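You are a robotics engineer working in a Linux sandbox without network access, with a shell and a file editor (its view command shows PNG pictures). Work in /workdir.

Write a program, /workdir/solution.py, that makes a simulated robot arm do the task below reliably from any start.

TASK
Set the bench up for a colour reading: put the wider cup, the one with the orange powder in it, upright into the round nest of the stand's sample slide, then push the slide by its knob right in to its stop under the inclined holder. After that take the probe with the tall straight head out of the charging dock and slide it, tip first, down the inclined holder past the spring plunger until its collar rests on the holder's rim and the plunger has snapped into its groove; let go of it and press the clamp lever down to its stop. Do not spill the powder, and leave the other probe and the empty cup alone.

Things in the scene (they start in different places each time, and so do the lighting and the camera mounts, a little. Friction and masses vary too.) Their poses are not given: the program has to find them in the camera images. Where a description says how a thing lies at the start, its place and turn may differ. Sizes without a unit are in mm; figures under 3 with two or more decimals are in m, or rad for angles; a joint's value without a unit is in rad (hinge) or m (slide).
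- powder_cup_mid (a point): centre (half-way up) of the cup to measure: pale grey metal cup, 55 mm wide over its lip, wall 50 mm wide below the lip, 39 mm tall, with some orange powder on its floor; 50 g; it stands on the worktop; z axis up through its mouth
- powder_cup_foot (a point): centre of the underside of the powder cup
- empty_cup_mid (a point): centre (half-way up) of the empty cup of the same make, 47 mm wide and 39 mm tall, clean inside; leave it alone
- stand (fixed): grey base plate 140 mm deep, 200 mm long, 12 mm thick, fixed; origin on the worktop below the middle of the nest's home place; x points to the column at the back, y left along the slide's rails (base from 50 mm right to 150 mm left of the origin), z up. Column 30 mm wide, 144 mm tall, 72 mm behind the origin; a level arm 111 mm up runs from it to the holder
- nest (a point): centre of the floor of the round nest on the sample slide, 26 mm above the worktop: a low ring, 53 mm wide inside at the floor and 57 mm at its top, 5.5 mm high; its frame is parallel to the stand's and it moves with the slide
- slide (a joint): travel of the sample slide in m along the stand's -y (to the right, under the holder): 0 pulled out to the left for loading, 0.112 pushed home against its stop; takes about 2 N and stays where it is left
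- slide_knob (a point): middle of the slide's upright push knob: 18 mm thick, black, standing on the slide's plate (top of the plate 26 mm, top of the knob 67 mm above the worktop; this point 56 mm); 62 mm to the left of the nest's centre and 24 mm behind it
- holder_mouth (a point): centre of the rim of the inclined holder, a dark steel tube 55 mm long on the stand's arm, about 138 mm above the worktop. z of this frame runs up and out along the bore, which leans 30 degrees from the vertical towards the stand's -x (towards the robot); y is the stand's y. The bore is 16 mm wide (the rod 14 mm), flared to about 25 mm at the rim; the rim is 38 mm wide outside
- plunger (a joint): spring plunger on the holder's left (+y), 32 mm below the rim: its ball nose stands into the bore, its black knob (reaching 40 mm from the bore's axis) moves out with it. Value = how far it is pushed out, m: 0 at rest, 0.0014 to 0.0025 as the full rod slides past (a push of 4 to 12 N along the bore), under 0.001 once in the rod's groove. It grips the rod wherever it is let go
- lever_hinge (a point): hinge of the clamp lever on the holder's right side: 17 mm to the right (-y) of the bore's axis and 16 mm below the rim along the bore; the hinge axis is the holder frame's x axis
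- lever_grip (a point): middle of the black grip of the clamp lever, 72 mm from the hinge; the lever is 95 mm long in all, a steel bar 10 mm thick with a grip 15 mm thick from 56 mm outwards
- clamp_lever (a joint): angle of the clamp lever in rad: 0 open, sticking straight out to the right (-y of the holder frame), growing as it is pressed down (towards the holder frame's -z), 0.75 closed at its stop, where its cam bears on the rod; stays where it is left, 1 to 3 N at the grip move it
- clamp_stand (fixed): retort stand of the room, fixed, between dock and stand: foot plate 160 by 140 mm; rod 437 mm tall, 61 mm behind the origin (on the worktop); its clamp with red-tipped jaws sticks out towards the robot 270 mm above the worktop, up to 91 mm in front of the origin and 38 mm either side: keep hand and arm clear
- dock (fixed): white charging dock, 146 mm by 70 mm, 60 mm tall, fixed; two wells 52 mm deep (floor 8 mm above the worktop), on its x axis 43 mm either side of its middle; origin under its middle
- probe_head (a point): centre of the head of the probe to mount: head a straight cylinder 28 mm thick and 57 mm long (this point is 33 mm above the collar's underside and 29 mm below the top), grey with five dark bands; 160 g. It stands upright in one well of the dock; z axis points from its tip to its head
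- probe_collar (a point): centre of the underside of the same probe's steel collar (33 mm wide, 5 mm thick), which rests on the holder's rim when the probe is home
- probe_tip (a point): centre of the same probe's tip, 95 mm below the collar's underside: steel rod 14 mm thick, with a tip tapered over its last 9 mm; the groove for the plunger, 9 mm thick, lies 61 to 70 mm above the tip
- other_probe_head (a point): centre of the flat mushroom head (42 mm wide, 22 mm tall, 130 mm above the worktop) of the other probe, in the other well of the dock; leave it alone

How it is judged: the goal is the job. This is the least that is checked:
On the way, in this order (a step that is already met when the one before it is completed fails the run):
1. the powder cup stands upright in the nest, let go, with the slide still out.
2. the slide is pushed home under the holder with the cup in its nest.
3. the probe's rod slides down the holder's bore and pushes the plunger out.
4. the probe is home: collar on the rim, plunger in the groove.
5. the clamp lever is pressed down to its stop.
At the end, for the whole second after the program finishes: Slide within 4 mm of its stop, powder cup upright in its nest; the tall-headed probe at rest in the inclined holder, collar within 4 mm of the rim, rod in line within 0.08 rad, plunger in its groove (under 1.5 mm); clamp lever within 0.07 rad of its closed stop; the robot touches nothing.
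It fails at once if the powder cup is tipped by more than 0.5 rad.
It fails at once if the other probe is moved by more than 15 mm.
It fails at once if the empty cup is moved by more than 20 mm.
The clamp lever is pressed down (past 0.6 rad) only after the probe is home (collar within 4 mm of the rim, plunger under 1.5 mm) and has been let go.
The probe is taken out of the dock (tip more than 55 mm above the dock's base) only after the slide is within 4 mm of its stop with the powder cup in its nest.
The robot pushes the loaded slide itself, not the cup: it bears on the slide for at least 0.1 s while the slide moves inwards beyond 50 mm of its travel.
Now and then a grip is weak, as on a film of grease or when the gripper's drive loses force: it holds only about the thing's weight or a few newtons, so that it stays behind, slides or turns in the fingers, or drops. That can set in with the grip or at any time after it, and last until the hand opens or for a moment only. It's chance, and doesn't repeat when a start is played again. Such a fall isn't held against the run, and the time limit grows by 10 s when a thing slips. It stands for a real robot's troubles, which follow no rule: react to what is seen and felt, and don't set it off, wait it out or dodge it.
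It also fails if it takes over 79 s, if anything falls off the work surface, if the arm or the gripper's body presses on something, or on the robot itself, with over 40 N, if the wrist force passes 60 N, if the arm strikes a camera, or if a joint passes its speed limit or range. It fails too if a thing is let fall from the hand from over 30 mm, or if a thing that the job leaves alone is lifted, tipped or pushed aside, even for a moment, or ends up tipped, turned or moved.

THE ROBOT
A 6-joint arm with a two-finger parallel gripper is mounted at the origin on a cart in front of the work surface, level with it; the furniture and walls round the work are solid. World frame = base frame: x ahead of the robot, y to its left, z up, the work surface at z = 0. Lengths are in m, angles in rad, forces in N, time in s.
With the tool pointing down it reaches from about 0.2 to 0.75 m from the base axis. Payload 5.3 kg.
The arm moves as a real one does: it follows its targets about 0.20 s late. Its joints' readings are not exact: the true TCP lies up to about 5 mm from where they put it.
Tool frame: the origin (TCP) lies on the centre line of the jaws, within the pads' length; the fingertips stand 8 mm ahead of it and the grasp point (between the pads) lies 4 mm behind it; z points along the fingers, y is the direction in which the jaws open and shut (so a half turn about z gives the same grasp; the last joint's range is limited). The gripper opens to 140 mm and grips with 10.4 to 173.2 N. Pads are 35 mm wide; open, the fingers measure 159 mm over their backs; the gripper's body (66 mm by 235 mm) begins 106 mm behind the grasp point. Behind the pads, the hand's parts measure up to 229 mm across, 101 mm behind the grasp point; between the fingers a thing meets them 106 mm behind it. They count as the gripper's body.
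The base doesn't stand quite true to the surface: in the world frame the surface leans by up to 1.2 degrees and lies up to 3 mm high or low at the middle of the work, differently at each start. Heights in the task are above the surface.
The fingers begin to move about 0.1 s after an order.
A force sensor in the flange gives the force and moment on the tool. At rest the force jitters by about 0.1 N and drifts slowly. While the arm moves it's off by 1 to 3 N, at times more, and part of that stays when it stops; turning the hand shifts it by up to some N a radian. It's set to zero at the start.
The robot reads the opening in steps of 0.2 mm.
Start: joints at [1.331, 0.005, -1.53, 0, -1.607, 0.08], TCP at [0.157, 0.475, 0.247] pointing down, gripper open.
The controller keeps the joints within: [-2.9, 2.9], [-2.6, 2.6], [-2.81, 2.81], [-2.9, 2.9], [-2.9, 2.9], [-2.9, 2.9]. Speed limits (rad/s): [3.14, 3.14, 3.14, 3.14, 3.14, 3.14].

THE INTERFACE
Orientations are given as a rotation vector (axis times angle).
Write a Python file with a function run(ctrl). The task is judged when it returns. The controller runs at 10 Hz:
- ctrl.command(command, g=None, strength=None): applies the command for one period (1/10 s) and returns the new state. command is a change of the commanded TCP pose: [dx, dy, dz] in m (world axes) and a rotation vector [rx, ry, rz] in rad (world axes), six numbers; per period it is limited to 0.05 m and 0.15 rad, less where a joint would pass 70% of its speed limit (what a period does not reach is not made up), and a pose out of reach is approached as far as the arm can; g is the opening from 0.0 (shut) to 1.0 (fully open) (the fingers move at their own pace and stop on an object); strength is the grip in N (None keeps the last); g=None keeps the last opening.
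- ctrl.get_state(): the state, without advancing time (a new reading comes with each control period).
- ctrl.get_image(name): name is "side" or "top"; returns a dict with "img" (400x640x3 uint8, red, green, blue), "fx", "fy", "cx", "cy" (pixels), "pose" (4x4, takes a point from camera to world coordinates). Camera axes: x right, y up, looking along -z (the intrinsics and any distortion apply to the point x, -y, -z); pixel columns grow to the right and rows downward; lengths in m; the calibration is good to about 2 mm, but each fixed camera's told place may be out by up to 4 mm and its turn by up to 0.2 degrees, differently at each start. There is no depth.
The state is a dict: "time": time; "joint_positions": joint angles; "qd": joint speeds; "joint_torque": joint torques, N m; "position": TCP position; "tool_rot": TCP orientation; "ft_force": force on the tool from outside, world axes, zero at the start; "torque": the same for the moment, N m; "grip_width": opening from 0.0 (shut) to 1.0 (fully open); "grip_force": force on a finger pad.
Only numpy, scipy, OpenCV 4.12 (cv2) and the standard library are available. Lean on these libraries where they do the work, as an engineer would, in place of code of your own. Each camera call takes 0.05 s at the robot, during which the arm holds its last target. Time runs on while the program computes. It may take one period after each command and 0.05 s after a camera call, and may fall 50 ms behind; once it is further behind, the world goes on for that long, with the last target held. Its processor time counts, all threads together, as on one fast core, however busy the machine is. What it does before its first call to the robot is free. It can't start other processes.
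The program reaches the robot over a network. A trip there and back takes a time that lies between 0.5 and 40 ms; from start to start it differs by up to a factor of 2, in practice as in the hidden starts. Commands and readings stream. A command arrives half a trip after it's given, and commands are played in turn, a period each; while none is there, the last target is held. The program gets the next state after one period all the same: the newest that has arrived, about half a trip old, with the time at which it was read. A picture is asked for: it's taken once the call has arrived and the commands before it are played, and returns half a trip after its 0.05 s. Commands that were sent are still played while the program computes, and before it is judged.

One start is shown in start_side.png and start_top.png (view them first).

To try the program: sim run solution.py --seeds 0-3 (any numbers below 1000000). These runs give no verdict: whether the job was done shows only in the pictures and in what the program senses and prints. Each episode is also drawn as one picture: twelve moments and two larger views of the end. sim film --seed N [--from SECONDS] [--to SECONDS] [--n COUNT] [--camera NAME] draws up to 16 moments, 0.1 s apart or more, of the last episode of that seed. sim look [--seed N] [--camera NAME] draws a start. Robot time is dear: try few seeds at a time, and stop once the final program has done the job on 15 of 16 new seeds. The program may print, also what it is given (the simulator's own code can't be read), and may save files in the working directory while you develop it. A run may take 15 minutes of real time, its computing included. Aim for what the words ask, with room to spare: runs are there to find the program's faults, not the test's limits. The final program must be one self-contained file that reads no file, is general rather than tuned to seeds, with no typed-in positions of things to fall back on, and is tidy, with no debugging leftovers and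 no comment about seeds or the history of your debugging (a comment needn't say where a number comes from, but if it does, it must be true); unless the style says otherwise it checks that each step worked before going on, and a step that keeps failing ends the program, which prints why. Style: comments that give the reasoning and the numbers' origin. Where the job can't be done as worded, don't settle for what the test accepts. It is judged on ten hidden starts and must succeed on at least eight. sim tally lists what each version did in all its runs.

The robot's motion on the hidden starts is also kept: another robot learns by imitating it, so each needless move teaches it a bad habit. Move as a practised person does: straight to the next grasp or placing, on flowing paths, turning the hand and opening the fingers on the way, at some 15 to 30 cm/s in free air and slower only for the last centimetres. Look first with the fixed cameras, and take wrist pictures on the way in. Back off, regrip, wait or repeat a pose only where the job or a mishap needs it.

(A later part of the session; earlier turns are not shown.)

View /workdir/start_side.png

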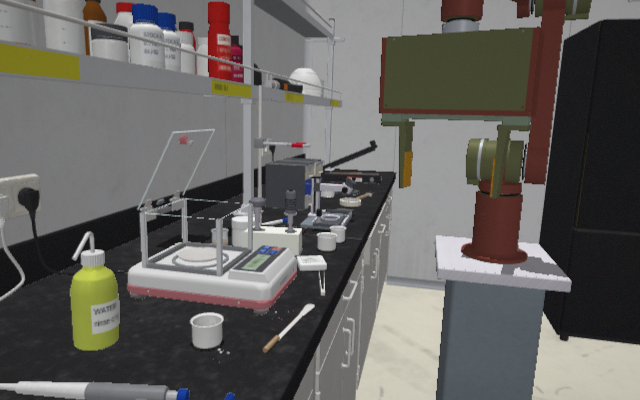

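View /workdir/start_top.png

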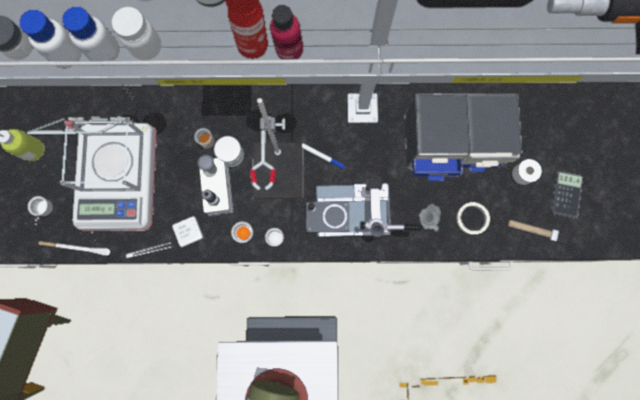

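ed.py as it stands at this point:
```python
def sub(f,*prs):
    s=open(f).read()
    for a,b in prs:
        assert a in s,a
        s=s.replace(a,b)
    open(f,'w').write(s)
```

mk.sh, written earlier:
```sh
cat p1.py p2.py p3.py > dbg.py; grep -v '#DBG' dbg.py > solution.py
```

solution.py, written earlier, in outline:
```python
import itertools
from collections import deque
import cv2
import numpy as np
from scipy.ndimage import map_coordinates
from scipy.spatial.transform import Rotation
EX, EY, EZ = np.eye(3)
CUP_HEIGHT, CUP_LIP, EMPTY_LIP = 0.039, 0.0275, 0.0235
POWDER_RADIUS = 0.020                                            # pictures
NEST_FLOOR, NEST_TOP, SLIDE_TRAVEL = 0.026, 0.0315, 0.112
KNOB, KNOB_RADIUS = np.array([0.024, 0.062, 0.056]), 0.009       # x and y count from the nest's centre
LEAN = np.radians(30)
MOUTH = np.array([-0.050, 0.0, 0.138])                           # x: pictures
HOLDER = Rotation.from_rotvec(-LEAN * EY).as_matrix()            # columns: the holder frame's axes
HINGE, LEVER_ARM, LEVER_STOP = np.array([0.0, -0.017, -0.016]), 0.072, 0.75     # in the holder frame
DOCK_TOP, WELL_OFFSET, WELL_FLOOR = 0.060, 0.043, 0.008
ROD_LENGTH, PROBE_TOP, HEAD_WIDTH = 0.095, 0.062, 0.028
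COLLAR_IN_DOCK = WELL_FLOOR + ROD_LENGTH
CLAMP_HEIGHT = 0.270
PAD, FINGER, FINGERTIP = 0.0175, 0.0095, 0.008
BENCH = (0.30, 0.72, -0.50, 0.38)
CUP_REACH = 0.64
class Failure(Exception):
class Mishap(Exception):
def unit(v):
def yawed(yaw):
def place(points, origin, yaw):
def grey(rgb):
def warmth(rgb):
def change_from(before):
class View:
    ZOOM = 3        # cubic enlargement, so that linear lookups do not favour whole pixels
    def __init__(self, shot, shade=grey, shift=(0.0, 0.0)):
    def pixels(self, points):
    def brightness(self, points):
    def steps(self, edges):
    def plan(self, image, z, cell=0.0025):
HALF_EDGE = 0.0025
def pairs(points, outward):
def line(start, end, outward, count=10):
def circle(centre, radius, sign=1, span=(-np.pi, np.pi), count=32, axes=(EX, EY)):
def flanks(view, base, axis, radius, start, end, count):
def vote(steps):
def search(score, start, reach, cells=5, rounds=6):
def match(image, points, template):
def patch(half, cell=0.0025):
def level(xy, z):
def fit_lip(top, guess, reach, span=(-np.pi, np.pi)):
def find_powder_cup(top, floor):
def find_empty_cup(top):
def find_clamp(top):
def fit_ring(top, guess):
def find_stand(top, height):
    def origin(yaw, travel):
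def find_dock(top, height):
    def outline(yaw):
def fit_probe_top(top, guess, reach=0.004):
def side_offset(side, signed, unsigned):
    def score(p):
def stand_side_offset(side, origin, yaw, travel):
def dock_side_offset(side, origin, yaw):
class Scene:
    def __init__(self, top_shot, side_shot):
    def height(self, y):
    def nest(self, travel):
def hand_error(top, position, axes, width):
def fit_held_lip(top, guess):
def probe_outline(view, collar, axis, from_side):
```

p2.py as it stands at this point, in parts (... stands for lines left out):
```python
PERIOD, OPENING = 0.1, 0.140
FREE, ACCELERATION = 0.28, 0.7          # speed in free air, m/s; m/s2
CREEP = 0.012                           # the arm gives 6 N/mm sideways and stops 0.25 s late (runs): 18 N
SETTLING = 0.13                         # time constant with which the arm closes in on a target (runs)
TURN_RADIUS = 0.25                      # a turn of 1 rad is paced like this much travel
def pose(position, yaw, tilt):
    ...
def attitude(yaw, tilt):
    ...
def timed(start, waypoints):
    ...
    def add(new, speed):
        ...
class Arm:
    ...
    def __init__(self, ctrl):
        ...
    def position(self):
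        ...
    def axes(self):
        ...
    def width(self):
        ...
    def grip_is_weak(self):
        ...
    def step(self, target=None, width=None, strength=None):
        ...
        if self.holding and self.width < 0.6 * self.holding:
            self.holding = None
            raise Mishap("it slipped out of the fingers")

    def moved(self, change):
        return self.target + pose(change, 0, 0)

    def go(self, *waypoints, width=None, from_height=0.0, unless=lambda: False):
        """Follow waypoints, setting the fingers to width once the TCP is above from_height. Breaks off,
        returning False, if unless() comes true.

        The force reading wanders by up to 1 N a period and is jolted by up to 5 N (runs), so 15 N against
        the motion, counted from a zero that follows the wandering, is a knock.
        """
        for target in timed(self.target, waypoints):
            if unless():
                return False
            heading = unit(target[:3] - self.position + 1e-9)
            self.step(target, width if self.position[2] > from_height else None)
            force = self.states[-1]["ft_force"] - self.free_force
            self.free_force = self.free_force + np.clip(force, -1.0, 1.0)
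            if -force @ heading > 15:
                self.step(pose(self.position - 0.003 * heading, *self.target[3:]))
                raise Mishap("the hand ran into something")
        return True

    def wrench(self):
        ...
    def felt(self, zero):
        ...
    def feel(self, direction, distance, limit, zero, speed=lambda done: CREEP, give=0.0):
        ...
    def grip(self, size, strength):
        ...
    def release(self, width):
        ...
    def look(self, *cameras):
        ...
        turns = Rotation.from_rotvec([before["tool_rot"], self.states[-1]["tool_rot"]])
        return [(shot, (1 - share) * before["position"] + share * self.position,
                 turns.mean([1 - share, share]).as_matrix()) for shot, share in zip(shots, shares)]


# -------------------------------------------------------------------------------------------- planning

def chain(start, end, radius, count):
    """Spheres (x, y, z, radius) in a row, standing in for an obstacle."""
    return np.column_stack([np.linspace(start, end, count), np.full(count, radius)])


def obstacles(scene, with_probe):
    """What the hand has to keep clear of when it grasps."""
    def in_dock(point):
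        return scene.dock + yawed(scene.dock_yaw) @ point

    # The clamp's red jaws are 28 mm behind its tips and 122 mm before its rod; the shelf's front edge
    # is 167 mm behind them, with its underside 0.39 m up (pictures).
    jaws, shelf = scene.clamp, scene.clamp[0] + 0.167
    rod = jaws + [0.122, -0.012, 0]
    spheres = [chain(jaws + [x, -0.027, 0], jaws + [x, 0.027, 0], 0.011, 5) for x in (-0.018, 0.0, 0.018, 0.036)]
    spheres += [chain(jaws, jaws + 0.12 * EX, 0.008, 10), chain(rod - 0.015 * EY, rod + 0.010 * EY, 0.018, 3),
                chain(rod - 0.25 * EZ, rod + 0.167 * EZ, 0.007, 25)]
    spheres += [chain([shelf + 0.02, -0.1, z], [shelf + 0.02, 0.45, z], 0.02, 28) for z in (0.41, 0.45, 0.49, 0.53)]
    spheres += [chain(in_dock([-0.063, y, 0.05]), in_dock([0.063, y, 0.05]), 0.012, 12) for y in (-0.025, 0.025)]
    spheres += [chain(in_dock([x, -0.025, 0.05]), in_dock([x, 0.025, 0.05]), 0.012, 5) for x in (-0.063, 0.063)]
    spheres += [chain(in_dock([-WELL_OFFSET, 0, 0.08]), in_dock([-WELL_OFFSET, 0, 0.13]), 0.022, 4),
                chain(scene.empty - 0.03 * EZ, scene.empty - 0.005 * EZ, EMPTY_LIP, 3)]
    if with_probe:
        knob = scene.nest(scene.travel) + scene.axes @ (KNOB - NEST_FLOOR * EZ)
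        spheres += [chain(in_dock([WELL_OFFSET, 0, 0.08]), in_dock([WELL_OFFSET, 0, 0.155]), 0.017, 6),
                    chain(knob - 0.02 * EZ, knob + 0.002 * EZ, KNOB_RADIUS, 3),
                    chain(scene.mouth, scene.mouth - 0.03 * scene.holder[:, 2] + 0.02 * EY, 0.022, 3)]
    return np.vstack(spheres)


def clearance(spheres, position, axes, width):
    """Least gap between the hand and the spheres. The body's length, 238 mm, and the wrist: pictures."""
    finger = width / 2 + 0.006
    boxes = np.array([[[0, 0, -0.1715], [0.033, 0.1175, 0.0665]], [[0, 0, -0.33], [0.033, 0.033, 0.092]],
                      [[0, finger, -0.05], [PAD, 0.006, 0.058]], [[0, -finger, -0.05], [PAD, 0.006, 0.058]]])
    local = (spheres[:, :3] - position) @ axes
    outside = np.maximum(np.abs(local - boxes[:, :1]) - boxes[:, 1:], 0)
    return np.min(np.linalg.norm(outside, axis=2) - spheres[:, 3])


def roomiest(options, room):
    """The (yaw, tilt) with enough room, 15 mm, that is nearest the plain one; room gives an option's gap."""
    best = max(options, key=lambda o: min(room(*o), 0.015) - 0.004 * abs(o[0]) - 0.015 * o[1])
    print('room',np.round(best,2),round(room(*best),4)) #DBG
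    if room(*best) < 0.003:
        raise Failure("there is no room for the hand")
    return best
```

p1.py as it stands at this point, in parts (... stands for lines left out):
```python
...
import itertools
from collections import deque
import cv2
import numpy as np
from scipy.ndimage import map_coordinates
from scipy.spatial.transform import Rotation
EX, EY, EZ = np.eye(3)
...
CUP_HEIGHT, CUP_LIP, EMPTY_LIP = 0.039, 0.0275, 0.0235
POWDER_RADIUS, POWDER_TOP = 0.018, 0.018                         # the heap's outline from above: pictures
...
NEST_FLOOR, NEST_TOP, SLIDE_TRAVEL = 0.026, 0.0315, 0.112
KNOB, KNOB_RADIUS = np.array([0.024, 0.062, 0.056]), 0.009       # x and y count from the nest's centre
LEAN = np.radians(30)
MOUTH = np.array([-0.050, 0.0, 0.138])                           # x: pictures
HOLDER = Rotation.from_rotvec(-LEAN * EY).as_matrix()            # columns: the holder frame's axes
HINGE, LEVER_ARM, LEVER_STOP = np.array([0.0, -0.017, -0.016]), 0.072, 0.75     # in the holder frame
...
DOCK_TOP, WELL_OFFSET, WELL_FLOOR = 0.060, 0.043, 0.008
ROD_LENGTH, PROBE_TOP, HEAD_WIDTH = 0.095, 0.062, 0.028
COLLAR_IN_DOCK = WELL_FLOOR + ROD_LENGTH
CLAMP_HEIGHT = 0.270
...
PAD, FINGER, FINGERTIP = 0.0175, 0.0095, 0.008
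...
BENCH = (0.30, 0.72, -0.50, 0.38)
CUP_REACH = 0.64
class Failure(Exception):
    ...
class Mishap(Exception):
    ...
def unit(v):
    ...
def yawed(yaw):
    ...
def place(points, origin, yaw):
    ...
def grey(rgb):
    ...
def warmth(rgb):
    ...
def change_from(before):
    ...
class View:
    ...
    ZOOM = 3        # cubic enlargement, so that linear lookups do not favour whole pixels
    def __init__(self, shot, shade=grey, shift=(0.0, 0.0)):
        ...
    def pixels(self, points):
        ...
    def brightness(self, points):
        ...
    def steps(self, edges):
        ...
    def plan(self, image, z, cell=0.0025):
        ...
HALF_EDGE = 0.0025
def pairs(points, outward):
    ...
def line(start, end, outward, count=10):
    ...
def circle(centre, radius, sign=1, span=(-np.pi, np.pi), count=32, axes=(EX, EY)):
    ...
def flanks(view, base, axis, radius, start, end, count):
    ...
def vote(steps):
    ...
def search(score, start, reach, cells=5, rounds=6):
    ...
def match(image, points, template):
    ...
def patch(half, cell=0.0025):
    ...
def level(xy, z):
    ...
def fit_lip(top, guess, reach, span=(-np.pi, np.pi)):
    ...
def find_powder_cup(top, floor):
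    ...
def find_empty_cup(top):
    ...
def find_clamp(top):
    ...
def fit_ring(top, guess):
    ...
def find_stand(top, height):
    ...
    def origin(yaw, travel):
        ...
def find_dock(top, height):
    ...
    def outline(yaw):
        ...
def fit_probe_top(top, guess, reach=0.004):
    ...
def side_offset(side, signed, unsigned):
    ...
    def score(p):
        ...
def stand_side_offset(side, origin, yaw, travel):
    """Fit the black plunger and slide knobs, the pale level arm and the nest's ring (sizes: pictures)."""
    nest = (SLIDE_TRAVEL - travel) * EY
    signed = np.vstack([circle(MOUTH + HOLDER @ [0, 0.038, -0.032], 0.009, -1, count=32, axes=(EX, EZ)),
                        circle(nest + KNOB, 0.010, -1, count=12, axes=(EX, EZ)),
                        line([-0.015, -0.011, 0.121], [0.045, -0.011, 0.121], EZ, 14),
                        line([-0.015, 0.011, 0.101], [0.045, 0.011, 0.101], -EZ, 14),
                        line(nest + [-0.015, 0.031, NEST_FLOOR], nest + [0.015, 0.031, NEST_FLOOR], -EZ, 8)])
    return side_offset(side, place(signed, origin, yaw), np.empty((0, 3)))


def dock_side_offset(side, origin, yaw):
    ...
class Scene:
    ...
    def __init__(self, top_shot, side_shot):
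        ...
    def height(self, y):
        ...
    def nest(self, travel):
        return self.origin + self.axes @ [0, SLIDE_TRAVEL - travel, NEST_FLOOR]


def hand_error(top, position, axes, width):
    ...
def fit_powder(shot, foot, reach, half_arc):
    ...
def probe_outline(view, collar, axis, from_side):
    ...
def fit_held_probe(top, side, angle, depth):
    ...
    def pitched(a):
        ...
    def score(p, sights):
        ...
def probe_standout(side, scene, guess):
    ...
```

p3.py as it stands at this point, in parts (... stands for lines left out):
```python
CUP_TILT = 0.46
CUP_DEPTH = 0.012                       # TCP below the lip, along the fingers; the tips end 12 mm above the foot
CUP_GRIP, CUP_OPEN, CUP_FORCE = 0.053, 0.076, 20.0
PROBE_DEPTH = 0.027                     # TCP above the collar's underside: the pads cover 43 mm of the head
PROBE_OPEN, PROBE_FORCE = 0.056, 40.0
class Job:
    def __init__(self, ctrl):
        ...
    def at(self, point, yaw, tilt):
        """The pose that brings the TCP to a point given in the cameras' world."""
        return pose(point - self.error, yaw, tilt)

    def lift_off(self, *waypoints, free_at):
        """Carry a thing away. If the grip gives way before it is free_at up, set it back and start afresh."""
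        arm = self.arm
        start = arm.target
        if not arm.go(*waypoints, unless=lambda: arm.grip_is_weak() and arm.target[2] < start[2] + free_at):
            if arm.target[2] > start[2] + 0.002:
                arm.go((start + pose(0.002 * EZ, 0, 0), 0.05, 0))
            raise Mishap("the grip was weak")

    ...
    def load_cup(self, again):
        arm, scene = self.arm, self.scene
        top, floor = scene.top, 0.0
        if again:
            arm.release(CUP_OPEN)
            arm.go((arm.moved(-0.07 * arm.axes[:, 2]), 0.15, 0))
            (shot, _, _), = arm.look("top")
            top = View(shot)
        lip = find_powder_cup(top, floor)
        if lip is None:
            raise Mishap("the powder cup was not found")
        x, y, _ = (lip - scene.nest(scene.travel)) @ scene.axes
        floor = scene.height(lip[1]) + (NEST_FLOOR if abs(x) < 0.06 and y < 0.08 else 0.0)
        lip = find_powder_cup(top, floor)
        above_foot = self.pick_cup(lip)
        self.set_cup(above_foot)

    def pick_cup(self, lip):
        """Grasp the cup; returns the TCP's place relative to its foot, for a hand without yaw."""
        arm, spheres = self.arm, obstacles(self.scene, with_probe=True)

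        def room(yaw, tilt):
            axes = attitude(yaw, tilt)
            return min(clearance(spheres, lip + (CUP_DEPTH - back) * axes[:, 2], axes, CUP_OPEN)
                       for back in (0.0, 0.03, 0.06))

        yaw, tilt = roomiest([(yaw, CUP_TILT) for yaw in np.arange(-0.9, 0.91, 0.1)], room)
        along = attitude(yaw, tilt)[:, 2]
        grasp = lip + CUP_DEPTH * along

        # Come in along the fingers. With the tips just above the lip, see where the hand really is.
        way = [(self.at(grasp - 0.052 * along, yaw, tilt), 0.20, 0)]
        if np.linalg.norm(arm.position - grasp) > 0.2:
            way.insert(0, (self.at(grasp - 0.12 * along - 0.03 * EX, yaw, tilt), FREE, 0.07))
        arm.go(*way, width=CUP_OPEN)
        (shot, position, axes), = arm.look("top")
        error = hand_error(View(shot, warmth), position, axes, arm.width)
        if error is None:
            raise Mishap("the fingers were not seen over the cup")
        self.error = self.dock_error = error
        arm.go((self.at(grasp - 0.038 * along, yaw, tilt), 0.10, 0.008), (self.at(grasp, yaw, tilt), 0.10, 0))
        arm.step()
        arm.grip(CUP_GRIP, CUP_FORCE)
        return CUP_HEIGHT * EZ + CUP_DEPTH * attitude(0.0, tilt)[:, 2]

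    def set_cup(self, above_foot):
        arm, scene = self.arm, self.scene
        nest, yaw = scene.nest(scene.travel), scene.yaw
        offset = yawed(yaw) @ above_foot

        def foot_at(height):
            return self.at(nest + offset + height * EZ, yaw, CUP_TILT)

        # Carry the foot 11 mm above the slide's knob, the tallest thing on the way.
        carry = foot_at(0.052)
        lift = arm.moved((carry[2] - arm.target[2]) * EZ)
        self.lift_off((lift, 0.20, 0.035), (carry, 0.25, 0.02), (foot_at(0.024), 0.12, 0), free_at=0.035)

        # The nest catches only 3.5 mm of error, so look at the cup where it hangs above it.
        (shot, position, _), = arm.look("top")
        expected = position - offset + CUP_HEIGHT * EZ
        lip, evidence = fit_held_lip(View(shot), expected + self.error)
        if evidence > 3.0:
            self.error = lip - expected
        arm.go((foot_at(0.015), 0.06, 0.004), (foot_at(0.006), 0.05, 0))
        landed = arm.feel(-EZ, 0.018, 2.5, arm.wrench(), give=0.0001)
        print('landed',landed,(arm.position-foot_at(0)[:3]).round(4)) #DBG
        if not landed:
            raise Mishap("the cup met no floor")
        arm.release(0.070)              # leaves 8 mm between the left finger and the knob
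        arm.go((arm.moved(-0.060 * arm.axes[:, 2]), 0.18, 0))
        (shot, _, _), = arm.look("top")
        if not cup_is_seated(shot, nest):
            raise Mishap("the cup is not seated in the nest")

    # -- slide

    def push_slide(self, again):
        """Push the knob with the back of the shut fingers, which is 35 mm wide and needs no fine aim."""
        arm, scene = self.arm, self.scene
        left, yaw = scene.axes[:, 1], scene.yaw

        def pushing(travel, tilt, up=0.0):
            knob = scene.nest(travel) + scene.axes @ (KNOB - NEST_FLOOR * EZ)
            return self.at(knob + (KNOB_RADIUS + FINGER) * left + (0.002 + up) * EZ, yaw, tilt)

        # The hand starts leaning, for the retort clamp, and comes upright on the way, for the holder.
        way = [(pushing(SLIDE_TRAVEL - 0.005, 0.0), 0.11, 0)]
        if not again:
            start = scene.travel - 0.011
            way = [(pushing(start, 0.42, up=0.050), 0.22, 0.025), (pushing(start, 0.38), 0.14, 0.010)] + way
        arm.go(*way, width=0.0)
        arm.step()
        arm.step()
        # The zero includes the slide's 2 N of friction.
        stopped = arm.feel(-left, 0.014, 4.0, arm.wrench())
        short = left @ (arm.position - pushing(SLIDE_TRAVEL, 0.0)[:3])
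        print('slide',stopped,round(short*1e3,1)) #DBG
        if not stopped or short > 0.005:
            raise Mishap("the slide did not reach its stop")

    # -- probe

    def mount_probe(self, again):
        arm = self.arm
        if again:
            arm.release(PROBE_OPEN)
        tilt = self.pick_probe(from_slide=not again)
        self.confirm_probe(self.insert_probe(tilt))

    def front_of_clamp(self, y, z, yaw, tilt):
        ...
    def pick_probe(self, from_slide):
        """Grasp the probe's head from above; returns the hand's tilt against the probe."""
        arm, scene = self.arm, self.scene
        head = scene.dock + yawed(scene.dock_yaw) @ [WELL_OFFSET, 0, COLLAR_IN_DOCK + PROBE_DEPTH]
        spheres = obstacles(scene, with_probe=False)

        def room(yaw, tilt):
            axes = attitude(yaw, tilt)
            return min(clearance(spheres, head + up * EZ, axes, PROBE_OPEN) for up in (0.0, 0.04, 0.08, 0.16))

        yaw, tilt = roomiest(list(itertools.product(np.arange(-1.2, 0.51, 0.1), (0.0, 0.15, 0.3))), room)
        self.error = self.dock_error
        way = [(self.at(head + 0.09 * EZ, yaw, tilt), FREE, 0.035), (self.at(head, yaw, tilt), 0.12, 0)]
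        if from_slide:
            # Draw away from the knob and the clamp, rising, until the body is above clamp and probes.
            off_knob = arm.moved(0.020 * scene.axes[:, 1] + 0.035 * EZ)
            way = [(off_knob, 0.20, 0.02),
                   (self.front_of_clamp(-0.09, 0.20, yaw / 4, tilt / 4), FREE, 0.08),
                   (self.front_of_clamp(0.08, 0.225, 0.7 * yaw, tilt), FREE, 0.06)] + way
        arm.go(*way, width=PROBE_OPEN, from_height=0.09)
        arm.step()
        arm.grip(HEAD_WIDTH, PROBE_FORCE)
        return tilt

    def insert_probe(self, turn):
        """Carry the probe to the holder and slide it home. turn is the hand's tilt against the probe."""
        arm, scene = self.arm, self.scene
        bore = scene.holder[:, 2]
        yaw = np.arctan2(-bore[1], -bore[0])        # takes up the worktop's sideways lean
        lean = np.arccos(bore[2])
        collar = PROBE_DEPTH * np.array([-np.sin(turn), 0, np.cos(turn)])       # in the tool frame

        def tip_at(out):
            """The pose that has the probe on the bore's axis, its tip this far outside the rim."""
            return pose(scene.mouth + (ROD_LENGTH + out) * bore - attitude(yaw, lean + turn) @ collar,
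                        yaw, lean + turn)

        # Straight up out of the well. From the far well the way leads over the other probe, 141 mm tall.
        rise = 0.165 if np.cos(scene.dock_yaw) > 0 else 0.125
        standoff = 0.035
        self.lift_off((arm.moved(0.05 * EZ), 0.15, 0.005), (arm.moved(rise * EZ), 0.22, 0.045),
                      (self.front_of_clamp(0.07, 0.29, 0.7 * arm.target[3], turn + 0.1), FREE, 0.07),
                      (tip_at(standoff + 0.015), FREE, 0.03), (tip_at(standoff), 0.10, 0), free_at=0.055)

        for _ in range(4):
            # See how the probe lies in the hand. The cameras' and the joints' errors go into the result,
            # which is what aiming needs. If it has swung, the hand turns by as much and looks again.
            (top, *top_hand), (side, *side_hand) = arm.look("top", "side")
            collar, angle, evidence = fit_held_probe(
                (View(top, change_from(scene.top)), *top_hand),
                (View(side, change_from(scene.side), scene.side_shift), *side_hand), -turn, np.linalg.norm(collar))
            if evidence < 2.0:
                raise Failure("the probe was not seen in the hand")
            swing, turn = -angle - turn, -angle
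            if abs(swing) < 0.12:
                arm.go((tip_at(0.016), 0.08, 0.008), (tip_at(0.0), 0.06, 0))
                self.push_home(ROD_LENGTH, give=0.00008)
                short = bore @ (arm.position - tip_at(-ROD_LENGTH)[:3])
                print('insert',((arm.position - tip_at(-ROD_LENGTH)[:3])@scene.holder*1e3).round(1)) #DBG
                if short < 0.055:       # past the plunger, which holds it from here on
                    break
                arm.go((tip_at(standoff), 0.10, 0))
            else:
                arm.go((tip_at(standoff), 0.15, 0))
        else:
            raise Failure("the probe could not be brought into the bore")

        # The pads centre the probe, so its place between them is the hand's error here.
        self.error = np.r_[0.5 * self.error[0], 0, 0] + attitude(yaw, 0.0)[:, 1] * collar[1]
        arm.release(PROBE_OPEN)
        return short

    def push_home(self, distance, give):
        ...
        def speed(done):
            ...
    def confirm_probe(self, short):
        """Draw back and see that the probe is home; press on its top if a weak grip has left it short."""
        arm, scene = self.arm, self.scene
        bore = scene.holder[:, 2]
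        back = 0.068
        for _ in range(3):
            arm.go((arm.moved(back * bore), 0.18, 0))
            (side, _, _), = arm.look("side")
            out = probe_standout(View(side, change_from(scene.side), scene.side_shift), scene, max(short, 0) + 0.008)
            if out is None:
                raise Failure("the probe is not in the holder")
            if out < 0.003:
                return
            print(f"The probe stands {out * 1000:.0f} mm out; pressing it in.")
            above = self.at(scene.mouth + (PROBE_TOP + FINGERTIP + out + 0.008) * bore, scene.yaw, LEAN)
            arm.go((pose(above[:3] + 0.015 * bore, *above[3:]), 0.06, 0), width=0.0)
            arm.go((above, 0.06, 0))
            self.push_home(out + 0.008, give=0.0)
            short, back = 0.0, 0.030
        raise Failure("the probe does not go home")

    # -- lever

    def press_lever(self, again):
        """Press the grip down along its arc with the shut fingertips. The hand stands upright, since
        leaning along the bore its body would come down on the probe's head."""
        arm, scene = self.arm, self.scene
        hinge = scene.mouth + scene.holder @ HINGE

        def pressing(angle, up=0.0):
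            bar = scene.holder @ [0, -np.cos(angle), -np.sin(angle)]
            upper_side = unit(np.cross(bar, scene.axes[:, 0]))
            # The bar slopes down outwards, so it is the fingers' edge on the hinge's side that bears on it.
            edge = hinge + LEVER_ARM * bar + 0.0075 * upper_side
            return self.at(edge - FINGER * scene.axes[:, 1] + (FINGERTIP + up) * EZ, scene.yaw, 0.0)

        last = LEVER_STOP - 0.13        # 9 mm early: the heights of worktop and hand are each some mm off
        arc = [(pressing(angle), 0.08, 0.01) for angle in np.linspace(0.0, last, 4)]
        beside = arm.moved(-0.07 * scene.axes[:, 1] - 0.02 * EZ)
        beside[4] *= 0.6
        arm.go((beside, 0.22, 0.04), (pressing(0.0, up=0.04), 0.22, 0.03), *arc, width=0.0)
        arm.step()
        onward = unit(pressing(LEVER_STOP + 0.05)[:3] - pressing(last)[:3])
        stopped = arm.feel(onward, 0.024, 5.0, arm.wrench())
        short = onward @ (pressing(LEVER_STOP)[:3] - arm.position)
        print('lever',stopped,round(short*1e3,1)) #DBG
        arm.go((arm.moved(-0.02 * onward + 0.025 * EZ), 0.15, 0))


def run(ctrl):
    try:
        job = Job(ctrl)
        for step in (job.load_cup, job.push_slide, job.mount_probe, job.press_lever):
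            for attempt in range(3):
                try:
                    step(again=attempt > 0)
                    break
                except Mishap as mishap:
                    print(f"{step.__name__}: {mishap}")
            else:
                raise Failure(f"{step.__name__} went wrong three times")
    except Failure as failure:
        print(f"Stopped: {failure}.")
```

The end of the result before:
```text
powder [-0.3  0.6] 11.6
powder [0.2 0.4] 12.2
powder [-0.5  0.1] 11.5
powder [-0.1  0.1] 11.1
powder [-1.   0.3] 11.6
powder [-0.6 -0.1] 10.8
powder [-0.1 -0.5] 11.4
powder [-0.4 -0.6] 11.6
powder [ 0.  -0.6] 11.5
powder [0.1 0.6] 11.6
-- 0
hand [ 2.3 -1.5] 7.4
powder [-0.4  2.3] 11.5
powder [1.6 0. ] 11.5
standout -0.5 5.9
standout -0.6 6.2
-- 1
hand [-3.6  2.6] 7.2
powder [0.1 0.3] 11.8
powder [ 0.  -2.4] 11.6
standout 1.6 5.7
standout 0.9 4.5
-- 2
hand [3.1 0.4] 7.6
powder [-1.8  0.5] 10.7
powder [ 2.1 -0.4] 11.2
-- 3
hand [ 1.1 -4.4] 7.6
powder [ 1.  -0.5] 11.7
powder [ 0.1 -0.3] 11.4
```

```bash
cd /workdir; python3 - <<'E'
s=open('p2.py').read()
a=s.index('def chain(')
s=s[:a]+'''def chain(start, end, radius, count):
    """Spheres (x, y, z, radius) in a row, standing in for an obstacle."""
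    return np.column_stack([np.linspace(start, end, count), np.full(count, radius)])


def obstacles(scene, with_probe):
    """What the hand has to keep clear of when it grasps."""
    # The room's fixtures count from the clamp's red jaws (pictures). The clamp's tips are 28 mm before
    # them and its rod 122 mm behind. The shelf's edge is 167 mm behind, with its underside 0.39 m up.
    # The balance's side, which its open lid carries up to 0.325 m, is 327 mm to the left.
    jaws = scene.clamp
    rod, shelf, balance = jaws + [0.122, -0.012, 0], jaws[0] + 0.167, jaws[1] + 0.327
    spheres = [chain(jaws + [x, -0.027, 0], jaws + [x, 0.027, 0], 0.011, 5) for x in (-0.018, 0.0, 0.018, 0.036)]
    spheres += [chain(jaws, jaws + 0.12 * EX, 0.008, 10), chain(rod - 0.015 * EY, rod + 0.010 * EY, 0.018, 3),
                chain(rod - 0.05 * EZ, rod + 0.167 * EZ, 0.007, 14)]
    spheres += [chain([shelf + 0.04, 0.0, z], [shelf + 0.04, 0.4, z], 0.04, 17) for z in (0.415, 0.45, 0.485, 0.52)]
    spheres += [chain([jaws[0] - 0.07, balance + 0.04, z], [shelf, balance + 0.04, z], 0.04, 11)
                for z in (0.195, 0.23, 0.265, 0.30)]

    def in_dock(*point):
        return scene.dock + yawed(scene.dock_yaw) @ point

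    spheres += [chain(in_dock(-WELL_OFFSET, 0, 0.08), in_dock(-WELL_OFFSET, 0, 0.125), 0.022, 4)]
    if with_probe:
        knob = scene.knob(scene.travel)
        spheres += [chain(in_dock(-0.063, y, 0.05), in_dock(0.063, y, 0.05), 0.012, 12) for y in (-0.025, 0.025)]
        spheres += [chain(in_dock(x, -0.025, 0.05), in_dock(x, 0.025, 0.05), 0.012, 5) for x in (-0.063, 0.063)]
        spheres += [chain(in_dock(WELL_OFFSET, 0, 0.08), in_dock(WELL_OFFSET, 0, 0.155), 0.017, 6),
                    chain(scene.empty - 0.03 * EZ, scene.empty - 0.005 * EZ, EMPTY_LIP, 3),
                    chain(knob - 0.02 * EZ, knob + 0.002 * EZ, KNOB_RADIUS, 3),
                    chain(scene.mouth, scene.mouth - 0.03 * scene.holder[:, 2] + 0.02 * EY, 0.022, 3)]
    return np.vstack(spheres)


def clearance(spheres, positions, axes, width):
    """Least gap between the spheres and the hand, in any of its positions.

    The hand is four boxes (middle, half sizes): body, wrist and fingers. The body ends 238 mm behind the
    TCP and the wrist is 66 mm thick (pictures).
    """
    finger = width / 2 + 0.006
    boxes = np.array([[[0, 0, -0.1715], [0.033, 0.1175, 0.0665]], [[0, 0, -0.33], [0.033, 0.033, 0.092]],
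                      [[0, finger, -0.05], [PAD, 0.006, 0.058]], [[0, -finger, -0.05], [PAD, 0.006, 0.058]]])
    local = (spheres[:, :3] - np.asarray(positions)[:, None, None]) @ axes
    outside = np.maximum(np.abs(local - boxes[:, :1]) - boxes[:, 1:], 0)
    return np.min(np.sqrt(np.einsum("...i,...i", outside, outside)) - spheres[:, 3])


def roomiest(options, room, enough):
    """The plainest (yaw, tilt) that has enough room, or else the one that has most."""
    gaps = []
    for option in sorted(options, key=lambda o: abs(o[0]) + 3 * o[1]):
        gaps.append((room(*option), option))
        if gaps[-1][0] >= enough:
            break
    gap, option = max(gaps)
    print('room',np.round(option,2),round(gap,4)) #DBG
    if gap < 0.002:
        raise Failure("there is no room for the hand")
    return option
'''
open('p2.py','w').write(s)
from ed import sub
sub('p1.py',('''NEST_FLOOR]
''','''NEST_FLOOR]

    def knob(self, travel):
        return self.nest(travel) + self.axes @ (KNOB - NEST_FLOOR * EZ)
'''))
E
cat > p3.py <<'E'


# --------------------------------------------------------------------------------------------- the job

# The hand leans back while it handles the cup: its tall body then stays clear of the retort clamp, and
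# the top camera sees the fingertips and the cup's front half.
CUP_TILT = 0.46
CUP_DEPTH = 0.012       # TCP past the lip, along the fingers; their lowest corner stays 13 mm above the foot
CUP_WIDTH, CUP_OPEN, CUP_FORCE = 0.052, 0.076, 20.0              # the fingers stop at 52 mm (runs)
PROBE_DEPTH = 0.027     # TCP above the collar's underside: the pads cover 43 mm of the head
PROBE_OPEN, PROBE_FORCE = 0.056, 40.0
OUT_OF_WELL = 0.064     # the wells are 52 mm deep


class Job:
    def __init__(self, ctrl):
        self.arm = Arm(ctrl)
        self.scene = Scene(ctrl.get_image("top"), ctrl.get_image("side"))
        self.error = np.zeros(3)        # where the cameras see the hand, less where the joints put it
        self.dock_error = np.zeros(3)   # the same as found at the cup, the nearest place to the dock
        self.plan_probe_grasp()

    def at(self, point, yaw, tilt):
        """The pose that brings the TCP to a point given in the cameras' world."""
        return pose(point - self.error, yaw, tilt)

    def lift_off(self, *waypoints, free_at):
        """Carry a thing away. If the grip gives way before it is free_at up, set it back to grip afresh."""
        arm = self.arm
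        start = arm.target
        if not arm.go(*waypoints, unless=lambda: arm.grip_is_weak() and arm.target[2] < start[2] + free_at):
            if arm.target[2] > start[2] + 0.003:
                arm.go((start + pose(0.003 * EZ, 0, 0), 0.06, 0))
                arm.step()
            raise Mishap("the grip was weak")

    # -- cup

    def load_cup(self, again):
        arm, scene = self.arm, self.scene
        top = scene.top
        if again:
            # Draw back along the fingers until the camera sees what lies below them.
            arm.release(CUP_OPEN)
            arm.go((arm.moved(-max(0.16 - arm.target[2], 0.04) * arm.axes[:, 2]), 0.2, 0))
            (shot, _, _), = arm.look("top")
            top = View(shot)
        lip = find_powder_cup(top, 0.0)
        if lip is not None:
            # A cup that has been dropped may stand on the slide.
            x, y, _ = (lip - scene.nest(scene.travel)) @ scene.axes
            lip = find_powder_cup(top, scene.height(lip[1]) + NEST_FLOOR * (abs(x) < 0.06 and y < 0.08))
        if lip is None:
            raise Mishap("the powder cup was not found")
        if not (again and self.cup_is_seated(shot)):
            self.pick_cup(lip)
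            self.set_cup()

    def cup_is_seated(self, shot):
        """In the nest the cup is up to 3 mm from the middle (runs); on the ring it is further out."""
        nest = self.scene.nest(self.scene.travel)
        foot = fit_powder(shot, nest, 0.010, 1.9)
        return foot is not None and np.linalg.norm(foot - nest) < 0.004

    def pick_cup(self, lip):
        arm, spheres = self.arm, obstacles(self.scene, with_probe=True)

        def room(yaw, tilt):
            axes = attitude(yaw, tilt)
            grasp = lip + CUP_DEPTH * axes[:, 2]
            return clearance(spheres, [grasp, grasp - 0.03 * axes[:, 2], grasp - 0.07 * axes[:, 2],
                                       grasp + 0.04 * EZ, grasp + 0.08 * EZ], axes, CUP_OPEN)

        yaw, tilt = roomiest([(yaw, CUP_TILT) for yaw in np.linspace(-0.9, 0.9, 19)], room, 0.012)
        along = attitude(yaw, tilt)[:, 2]
        grasp = lip + CUP_DEPTH * along

        # Come in along the fingers. With the tips just above the lip, see where the hand really is.
        way = [(self.at(grasp - 0.052 * along, yaw, tilt), 0.20, 0)]
        if np.linalg.norm(arm.position - grasp) > 0.2:
            way.insert(0, (self.at(grasp - 0.12 * along - 0.03 * EX, yaw, tilt), FREE, 0.07))
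        arm.go(*way, width=CUP_OPEN)
        (shot, position, axes), = arm.look("top")
        error = hand_error(View(shot, warmth), position, axes, arm.width)
        if error is None:
            raise Mishap("the fingers were not seen over the cup")
        self.error = self.dock_error = error
        arm.go((self.at(grasp - 0.038 * along, yaw, tilt), 0.10, 0.008), (self.at(grasp, yaw, tilt), 0.10, 0))
        arm.step()
        arm.grip(CUP_WIDTH, CUP_FORCE)

    def set_cup(self):
        arm, scene = self.arm, self.scene
        nest = scene.nest(scene.travel)
        above_foot = CUP_HEIGHT * EZ + CUP_DEPTH * attitude(scene.yaw, CUP_TILT)[:, 2]

        def foot_at(height):
            return self.at(nest + above_foot + height * EZ, scene.yaw, CUP_TILT)

        # Carry the foot 11 mm above the slide's knob, the tallest thing on the way.
        carry = foot_at(0.052)
        lift = arm.moved((carry[2] - arm.target[2]) * EZ)
        self.lift_off((lift, 0.20, 0.035), (carry, 0.25, 0.02), (foot_at(0.024), 0.12, 0), free_at=0.035)

        # The nest catches only 3.5 mm of error, so look at hand and cup where they hang above it.
        (shot, position, axes), = arm.look("top")
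        error = hand_error(View(shot, warmth), position, axes, arm.width)
        self.error = hand = self.error if error is None else error
        foot = fit_powder(shot, position - above_foot + hand, 0.006, 0.9)
        if foot is not None:
            self.error = foot - (position - above_foot)

        arm.go((foot_at(0.015), 0.06, 0.004), (foot_at(0.006), 0.05, 0))
        landed = arm.feel(-EZ, 0.018, 2.5, arm.wrench(), give=0.0001)
        print('landed',landed,(arm.position-foot_at(0)[:3]).round(4)) #DBG
        if not landed:
            raise Mishap("the cup met no floor")
        self.error = hand
        arm.release(0.070)              # leaves 8 mm between the left finger and the knob
        arm.go((arm.moved(-0.060 * arm.axes[:, 2]), 0.18, 0))
        (shot, _, _), = arm.look("top")
        if not self.cup_is_seated(shot):
            raise Mishap("the cup is not seated in the nest")

    # -- slide

    def push_slide(self, again):
        """Push the knob with the back of the shut fingers, which is 35 mm wide and needs no fine aim."""
        arm, scene = self.arm, self.scene
        left = scene.axes[:, 1]

        def pushing(travel, tilt, up=0.0):
            return self.at(scene.knob(travel) + (KNOB_RADIUS + FINGER) * left + (0.002 + up) * EZ, scene.yaw, tilt)

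        # The hand starts leaning, for the retort clamp, and comes upright on the way, for the holder.
        start = scene.travel - 0.011
        way = [(pushing(start, 0.42, up=0.050), 0.22, 0.025), (pushing(start, 0.38), 0.14, 0.010),
               (pushing(SLIDE_TRAVEL - 0.005, 0.0), 0.11, 0)]
        if again:
            way.insert(0, (arm.moved(0.01 * left + 0.04 * EZ), 0.12, 0.02))
        arm.go(*way, width=0.0)
        arm.step()
        stopped = arm.feel(-left, 0.014, 4.0, arm.wrench())      # the zero includes the slide's 2 N
        short = left @ (arm.position - pushing(SLIDE_TRAVEL, 0.0)[:3])
        print('slide',stopped,round(short*1e3,1)) #DBG
        if not stopped or short > 0.005:
            raise Mishap("the slide did not reach its stop")

    # -- probe

    def plan_probe_grasp(self):
        """Choose how the hand takes the probe. Between clamp, shelf and balance it may have to lean."""
        scene = self.scene
        self.head = scene.dock + yawed(scene.dock_yaw) @ [WELL_OFFSET, 0, COLLAR_IN_DOCK + PROBE_DEPTH]
        spheres = obstacles(scene, with_probe=False)

        def room(yaw, tilt):
            return clearance(spheres, [self.above_probe(up, yaw, tilt) for up in (0.0, 0.03, OUT_OF_WELL, 0.11, 0.15)],
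                             attitude(yaw, tilt), PROBE_OPEN)

        self.probe_yaw, self.probe_tilt = roomiest(
            itertools.product(np.linspace(-1.2, 1.2, 25), (0.0, 0.15, 0.3, 0.45)), room, 0.016)

    def above_probe(self, up, yaw, tilt):
        """The way to and from the grasp: straight up until the rod is out, then back along the fingers."""
        along = attitude(yaw, tilt)[:, 2]
        return self.head + min(up, OUT_OF_WELL) * EZ + max(up - OUT_OF_WELL, 0.0) * along / along[2]

    def by_dock(self, up):
        return self.at(self.above_probe(up, self.probe_yaw, self.probe_tilt), self.probe_yaw, self.probe_tilt)

    def before_clamp(self, y, z, share):
        """A pose in front of the retort clamp, 75 mm off its tips, with a share of the grasp's turn."""
        x = min(self.scene.clamp[0] - 0.105, self.head[0] - 0.02)
        return self.at(np.array([x, self.scene.clamp[1] + y, z]), share * self.probe_yaw, share * self.probe_tilt)

    def mount_probe(self, again):
        arm, scene = self.arm, self.scene
        self.error = self.dock_error
        way = [(self.by_dock(0.095), FREE, 0.03), (self.by_dock(0.05), 0.16, 0.01), (self.by_dock(0.0), 0.12, 0)]
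        if again:
            arm.release(PROBE_OPEN)
            way = way[-1:]
        else:
            # Draw away from the knob, rising until the body is above the clamp and the tips above the probes.
            way = [(arm.moved(0.020 * scene.axes[:, 1] + 0.035 * EZ), 0.20, 0.02),
                   (self.before_clamp(-0.10, 0.20, 0.2), FREE, 0.08),
                   (self.before_clamp(0.08, 0.23, 0.9), FREE, 0.06)] + way
        arm.go(*way, width=PROBE_OPEN, from_height=0.09)
        arm.step()
        arm.grip(HEAD_WIDTH, PROBE_FORCE)
        self.seat_probe(self.insert_probe())

    def insert_probe(self):
        """Carry the probe to the holder and slide it in; returns how far short of home the hand stopped."""
        arm, scene = self.arm, self.scene
        bore = scene.holder[:, 2]
        yaw, lean = np.arctan2(-bore[1], -bore[0]), np.arccos(bore[2])      # these take up the worktop's slope
        turn = self.probe_tilt                                              # of the hand against the probe
        collar = PROBE_DEPTH * np.array([-np.sin(turn), 0, np.cos(turn)])   # in the tool frame

        def tip_at(out):
            """The pose that has the probe on the bore's axis, its tip this far outside the rim."""
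            return pose(scene.mouth + (ROD_LENGTH + out) * bore - attitude(yaw, lean + turn) @ collar,
                        yaw, lean + turn)

        # From the far well the way leads over the other probe, 141 mm tall. The standoff leaves room for
        # a probe that has slid down in the fingers.
        rise = 0.165 if np.cos(scene.dock_yaw) > 0 else 0.125
        standoff = 0.035
        self.lift_off((self.by_dock(OUT_OF_WELL), 0.15, 0.008), (self.by_dock(rise), 0.22, 0.04),
                      (self.before_clamp(0.08, 0.295, 0.8), FREE, 0.06),
                      (tip_at(standoff + 0.015), FREE, 0.03), (tip_at(standoff), 0.10, 0), free_at=0.055)

        for _ in range(4):
            # See how the probe lies in the hand. The cameras' and the joints' errors go into the result,
            # which is what aiming needs. If it has swung, the hand turns by as much and looks again.
            (top, *top_hand), (side, *side_hand) = arm.look("top", "side")
            collar, angle, evidence = fit_held_probe(
                (View(top, change_from(scene.top)), *top_hand),
                (View(side, change_from(scene.side), scene.side_shift), *side_hand), -turn, np.linalg.norm(collar))
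            if evidence < 2.0:
                raise Failure("the probe was not seen in the hand")
            swing, turn = -angle - turn, -angle
            if abs(swing) < 0.12:
                arm.go((tip_at(0.016), 0.08, 0.008), (tip_at(0.0), 0.06, 0))
                self.push_home(ROD_LENGTH)
                short = bore @ (arm.position - tip_at(-ROD_LENGTH)[:3])
                print('insert',((arm.position - tip_at(-ROD_LENGTH)[:3])@scene.holder*1e3).round(1)) #DBG
                if short < 0.055:       # past the plunger, which holds it from here on
                    # The pads centre the probe, so its place between them is the hand's error here.
                    self.error = 0.5 * self.error[0] * EX + attitude(yaw, 0.0)[:, 1] * collar[1]
                    return short
            arm.go((tip_at(standoff), 0.12, 0))
        raise Failure("the probe could not be brought into the bore")

    def push_home(self, distance):
        """Push along the bore, yielding sideways, until the collar, about this far off, meets the rim.

        Along the bore the arm gives 14 N/mm (runs), hence the crawl at the end. 15 N is more than the
        plunger takes. The extra 20 mm let slipping fingers slide down to the collar and push on that.
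        """
        def speed(done):
            return np.interp(distance - done, [-0.010, -0.004, 0.004, 0.010, 0.025, 0.055, 0.065],
                             [0.009, 0.007, 0.007, 0.015, 0.05, 0.05, 0.035])

        self.arm.feel(-self.scene.holder[:, 2], distance + 0.020, 15.0, self.arm.wrench(), speed, give=0.00008)

    def seat_probe(self, short):
        """Let go and see that the probe is home. If a weak grip has left it out, grip again and push on."""
        arm, scene = self.arm, self.scene
        bore = scene.holder[:, 2]
        for _ in range(3):
            arm.release(PROBE_OPEN)
            side = View(arm.ctrl.get_image("side"), shift=scene.side_shift)
            out = probe_standout(side, scene, max(short, 0.0) + 0.008)
            if out is None:
                raise Failure("the probe's collar was not seen at the holder")
            # The picture is good to 2 mm (runs), so it is given some slack if the hand stopped where it should.
            if out < (0.005 if abs(short) < 0.003 else 0.0025):
                self.slid = max(-short, 0.0)
                return
            print(f"The probe stands {out * 1000:.0f} mm out; gripping it again.")
            arm.go((arm.moved((out - short) * bore), 0.08, 0))
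            arm.grip(HEAD_WIDTH, PROBE_FORCE)
            home = arm.position - out * bore
            self.push_home(out)
            short = bore @ (arm.position - home)
        raise Failure("the probe does not go home")

    # -- lever

    def press_lever(self, again):
        """Press the grip down along its arc with the shut fingertips. The hand stands upright, since
        leaning along the bore its body would come down on the probe's head."""
        arm, scene = self.arm, self.scene
        left, bore = scene.holder[:, 1], scene.holder[:, 2]

        def pressing(angle, up=0.0):
            bar = scene.holder @ [0, -np.cos(angle), -np.sin(angle)]
            # The grip slopes down outwards, so it is the fingers' edge on the hinge's side that bears on it.
            edge = scene.mouth + scene.holder @ HINGE + LEVER_ARM * bar + 0.0075 * unit(np.cross(bar, scene.axes[:, 0]))
            return self.at(edge - FINGER * left + (FINGERTIP + up) * EZ, scene.yaw, 0.0)

        last = LEVER_STOP - 0.13        # 9 mm early: the heights of worktop and hand are each some mm off
        way = [(pressing(0.0, up=0.04), 0.22, 0.03)] + [(pressing(a), 0.08, 0.01) for a in np.linspace(0.0, last, 4)]
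        if not again:
            # Draw the open fingers off the head, 12 mm beyond its top, and shut them while swinging over.
            off = self.at(scene.mouth + (PROBE_TOP + 0.024 + PAD * np.sin(self.probe_tilt)) * bore, *arm.target[3:])
            off = arm.moved(bore * (bore @ (off[:3] - arm.target[:3])))
            beside = pose(off[:3] - 0.075 * left, off[3], 0.6 * off[4])
            way = [(off, 0.18, 0.012), (beside, 0.22, 0.04)] + way
        arm.go(*way, width=0.0, once=lambda: left @ (arm.position - scene.mouth) < -0.04)
        arm.step()
        onward = unit(pressing(LEVER_STOP + 0.05)[:3] - pressing(last)[:3])
        stopped = arm.feel(onward, 0.024, 5.0, arm.wrench())
        short = onward @ (pressing(LEVER_STOP)[:3] - arm.position)
        print('lever',stopped,round(short*1e3,1)) #DBG
        arm.go((arm.moved(-0.02 * onward + 0.025 * EZ), 0.15, 0))
        if not stopped or short > 0.011:
            raise Mishap("the lever did not reach its stop")


def run(ctrl):
    try:
        job = Job(ctrl)
        for step in (job.load_cup, job.push_slide, job.mount_probe, job.press_lever):
            for attempt in range(3):
                try:
                    step(again=attempt > 0)
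                    break
                except Mishap as mishap:
                    print(f"{step.__name__}: {mishap}.")
            else:
                raise Failure(f"{step.__name__} went wrong three times")
    except Failure as failure:
        print(f"Stopped: {failure}.")
E
python3 - <<'E'
from ed import sub
sub('p3.py',('from_height=0.09)','once=lambda: arm.position[2] > 0.09)'),('                self.slid = max(-short, 0.0)\n',''))
sub('p2.py',('from_height=0.0, unless','once=lambda: True, unless'),('setting the fingers to width once the TCP is above from_height. Breaks off,\n        returning False, if','setting the fingers to width as soon as once() is true. Breaks off,\n        returning False, if'),('width if self.position[2] > from_height else None','width if once() else None'))
E
sh mk.sh
cat > kinsim.py <<'E'
# Offline: lagging kinematic robot, perception replaced by truth; reports clearances and joint use.
import numpy as np,sys,copy,collections
import solution as S, arm as K
from solution import *
class Fake:
    def __init__(s):
        s.c=np.array([.157,.4744,.246]);s.Rc=Rotation.from_rotvec([2.5464,1.8391,0]);s.p=s.c.copy();s.R=s.Rc;s.w=.14;s.g=1;s.t=0;s.obj=0;s.L=[];s.prev=(s.c.copy(),s.Rc)
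    def get_state(s): return dict(time=s.t,position=s.p.copy(),tool_rot=s.R.as_rotvec(),grip_width=s.w/.14,grip_force=50,ft_force=np.zeros(3),torque=np.zeros(3))
    def adv(s,a):
        s.p=s.p+a*(.3*s.c+.7*s.prev[0]-s.p);s.R=Rotation.from_rotvec(a*(s.prev[1]*s.R.inv()).as_rotvec())*s.R;s.prev=(s.c.copy(),s.Rc);s.t+=.1
    def command(s,c,g=None,strength=None):
        assert np.linalg.norm(c[:3])<.05 and np.linalg.norm(c[3:])<.15
        s.c=s.c+c[:3];s.Rc=Rotation.from_rotvec(c[3:])*s.Rc;s.adv(.53)
        s.w=s.w+np.clip(max(s.g*.14,s.obj)-s.w,-.027,.027)
        if g is not None:s.g=g
        f=sys._getframe(1);names=[]
        while f: names.append(f.f_code.co_name);f=f.f_back
        ph=[n for n in names if n in('pick_cup','set_cup','push_slide','insert_probe','seat_probe','mount_probe','press_lever')][0]
        s.L.append((ph,s.p.copy(),s.R.as_matrix(),s.w,s.c.copy(),s.Rc.as_matrix(),bool(s.obj)));return s.get_state()
    def get_image(s,n): s.adv(.5);return None
class Sc(Scene):
    def __init__(s,*a): s.__dict__.update(cur)
class V:
    def __init__(s,*a,**k):pass
S.Scene=Sc;S.View=V;S.hand_error=lambda*a:np.zeros(3);S.fit_powder=lambda s,f,*a:f;S.find_powder_cup=lambda*a:cur['lip'];S.probe_standout=lambda*a:0
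S.fit_held_probe=lambda t,s,a,d:(.027*np.array([np.sin(a),0,np.cos(a)]),a,6)
def feel(s,d,dist,*a,**k):
    D={.018:.006,.014:.005,.024:.009}.get(dist,dist-.02)
    for i in range(8): s.step(s.moved(d*D/8))
    for i in range(5): s.step()
    return True
Arm.feel=feel;g0=Arm.grip;r0=Arm.release
def grip(s,z,f): s.ctrl.obj=z;g0(s,z,f)
def rel(s,w): s.ctrl.obj=0;r0(s,w)
Arm.grip=grip;Arm.release=rel
rng=np.random.default_rng(int(sys.argv[1]));U=rng.uniform;worst=collections.defaultdict(list);tilts=[]
def boxd(p,o,yaw,h): q=np.abs((p-o)[:2]@yawed(yaw)[:2,:2])-h;return np.linalg.norm(np.maximum(q,0))
for it in range(int(sys.argv[2])):
    while 1:
        yaw=U(-.17,.12);nest=np.array([U(.42,.54),U(-.30,-.17),0]);tr=U(0,.012);ax=yawed(yaw);org=nest-(.112-tr)*ax[:,1]
        dock=np.array([U(.495,.59),U(.14,.26),0]);dy=U(-.37,.37)
        lip=np.array([U(.395,.515),U(-.12,.17),.039]);em=np.array([U(.395,.5),U(-.1,.15),.039])
        if np.linalg.norm(lip-em)<.082 or min(boxd(lip,dock,dy,[.073,.035])-.04,boxd(em,dock,dy,[.073,.035])-.037,boxd(lip,nest,yaw,[.07,.078])-.05,boxd(em,nest,yaw,[.07,.078])-.05)<0: continue
        if boxd(np.array([.663,.129,0]),dock,dy,[.073,.035])<.035 or boxd(np.array([.435,.245,0]),dock,dy,[.073,.035])<.035: continue
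        break
    cur=dict(slope=0,origin=org,yaw=yaw,travel=tr,dock=dock,dock_yaw=dy+np.pi*rng.integers(2),axes=ax,holder=ax@HOLDER,mouth=org+ax@MOUTH,clamp=np.array([.546,.011,.27]),empty=em,lip=lip,top=0,side=0,side_shift=0)
    f=Fake();S.run(f);sc=Sc();H=sc.holder;m=sc.mouth
    full=obstacles(sc,True);room=obstacles(sc,False);W=lambda*p:org+ax@p
    groups={'clamp':room[:47],'shelf':room[47:115],'balance':room[115:159],'other':room[159:],'dock':full[163:197],'empty':full[203:206],
      'column':chain(W(.072,0,.02),W(.072,0,.128),.021,8),'holder':np.vstack([chain(m-.012*H[:,2],m-.05*H[:,2],.02,5),chain(W(-.02,0,.111),W(.06,0,.111),.013,8),chain(m+H@[0,.02,-.032],m+H@[0,.035,-.032],.01,3)]),
      'cabinet':chain([.68,-.38,.13],[.68,-.62,.13],.04,10)}
    q=np.array([1.331,.005,-1.53,0,-1.607,.08]);info=f'{it} dock{dock[:2].round(3)} {cur["dock_yaw"]:.2f} cup{lip[:2].round(3)} nest{nest[:2].round(3)} {yaw:.2f}'
    loc={}
    def rec(k,v): loc[k]=min(loc.get(k,9),v)
    for i,(ph,p,R,w,c,Rc,held) in enumerate(f.L):
        G=dict(groups)
        if ph in('pick_cup','set_cup','push_slide'): G['probe']=full[197:203]
        if ph in('pick_cup','set_cup'): G['knob']=full[206:209]
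        if ph=='push_slide': G['cupnest']=chain(nest+[0,0,.04],nest+[0,0,.045],.027,2) if (p-nest)@ax[:,1]>.075 or p[2]>.07 else full[:1]
        if ph=='mount_probe' and p[2]>.18: G['probe']=full[197:203]
        if ph=='press_lever': G['probehome']=chain(m+.01*H[:,2],m+.052*H[:,2],.015,5)
        for k,s in G.items(): rec((ph,k),clearance(s,[p],R,w))
        if held and ph=='insert_probe':
            if 'a' not in loc: A=R.T@EZ;loc['a']=9
            pts=p+np.outer(np.linspace(-.115,.03,12),R@A)
            if p[2]>.2 and p[1]>-.1:
                for k in('other','clamp','dock'): s=groups[k];rec(('rod',k),(np.linalg.norm(pts[:,None]-s[:,:3],axis=2)-s[:,3]).min()-.008)
        if held and ph=='set_cup':
            ft=p-.012*R[:,2]-.039*EZ
            for k,o,r,z in(('knob',sc.knob(tr),.009,.067),('empty',em,.0235,.039)): rec(('cup',k),max(np.linalg.norm((ft-o)[:2])-r-.026,ft[2]-z))
        if it<int(sys.argv[3]):
            q2,_=K.ik(c,Rc,q);rec(('joint','speed'),1-np.abs(q2-q).max()/.22);q=q2;rec(('joint','range'),(np.array([2.9,2.6,2.81,2.9,2.9,2.9])-abs(q)).min());rec(('joint','q5'),abs(q[4]))
    for k,v in loc.items():
        if k!='a':worst[k].append((v,info))
    tilts.append(round(np.arccos(-[l for l in f.L if l[0]=='mount_probe'][-1][2][2,2]),2))
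print(collections.Counter(tilts))
for k,v in sorted(worst.items()):
    v.sort()
    if v[0][0]<.02 or k[0]=='joint': print(k,[round(x[0]*1e3) for x in v[:6]],v[0][1])
E
time OMP_NUM_THREADS=1 python3 kinsim.py 0 150 12
```

```text
Stopped: there is no room for the hand.
/workdir/kinsim.py:75: RuntimeWarning: invalid value encountered in arccos
  tilts.append(round(np.arccos(-[l for l in f.L if l[0]=='mount_probe'][-1][2][2,2]),2))
Traceback (most recent call last):
  File "/workdir/kinsim.py", line 75, in <module>
    tilts.append(round(np.arccos(-[l for l in f.L if l[0]=='mount_probe'][-1][2][2,2]),2))
                                  ~~~~~~~~~~~~~~~~~~~~~~~~~~~~~~~~~~~~~~~^^^^
IndexError: list index out of range

real	0m27.754s
user	0m27.417s
sys	0m0.192s
```

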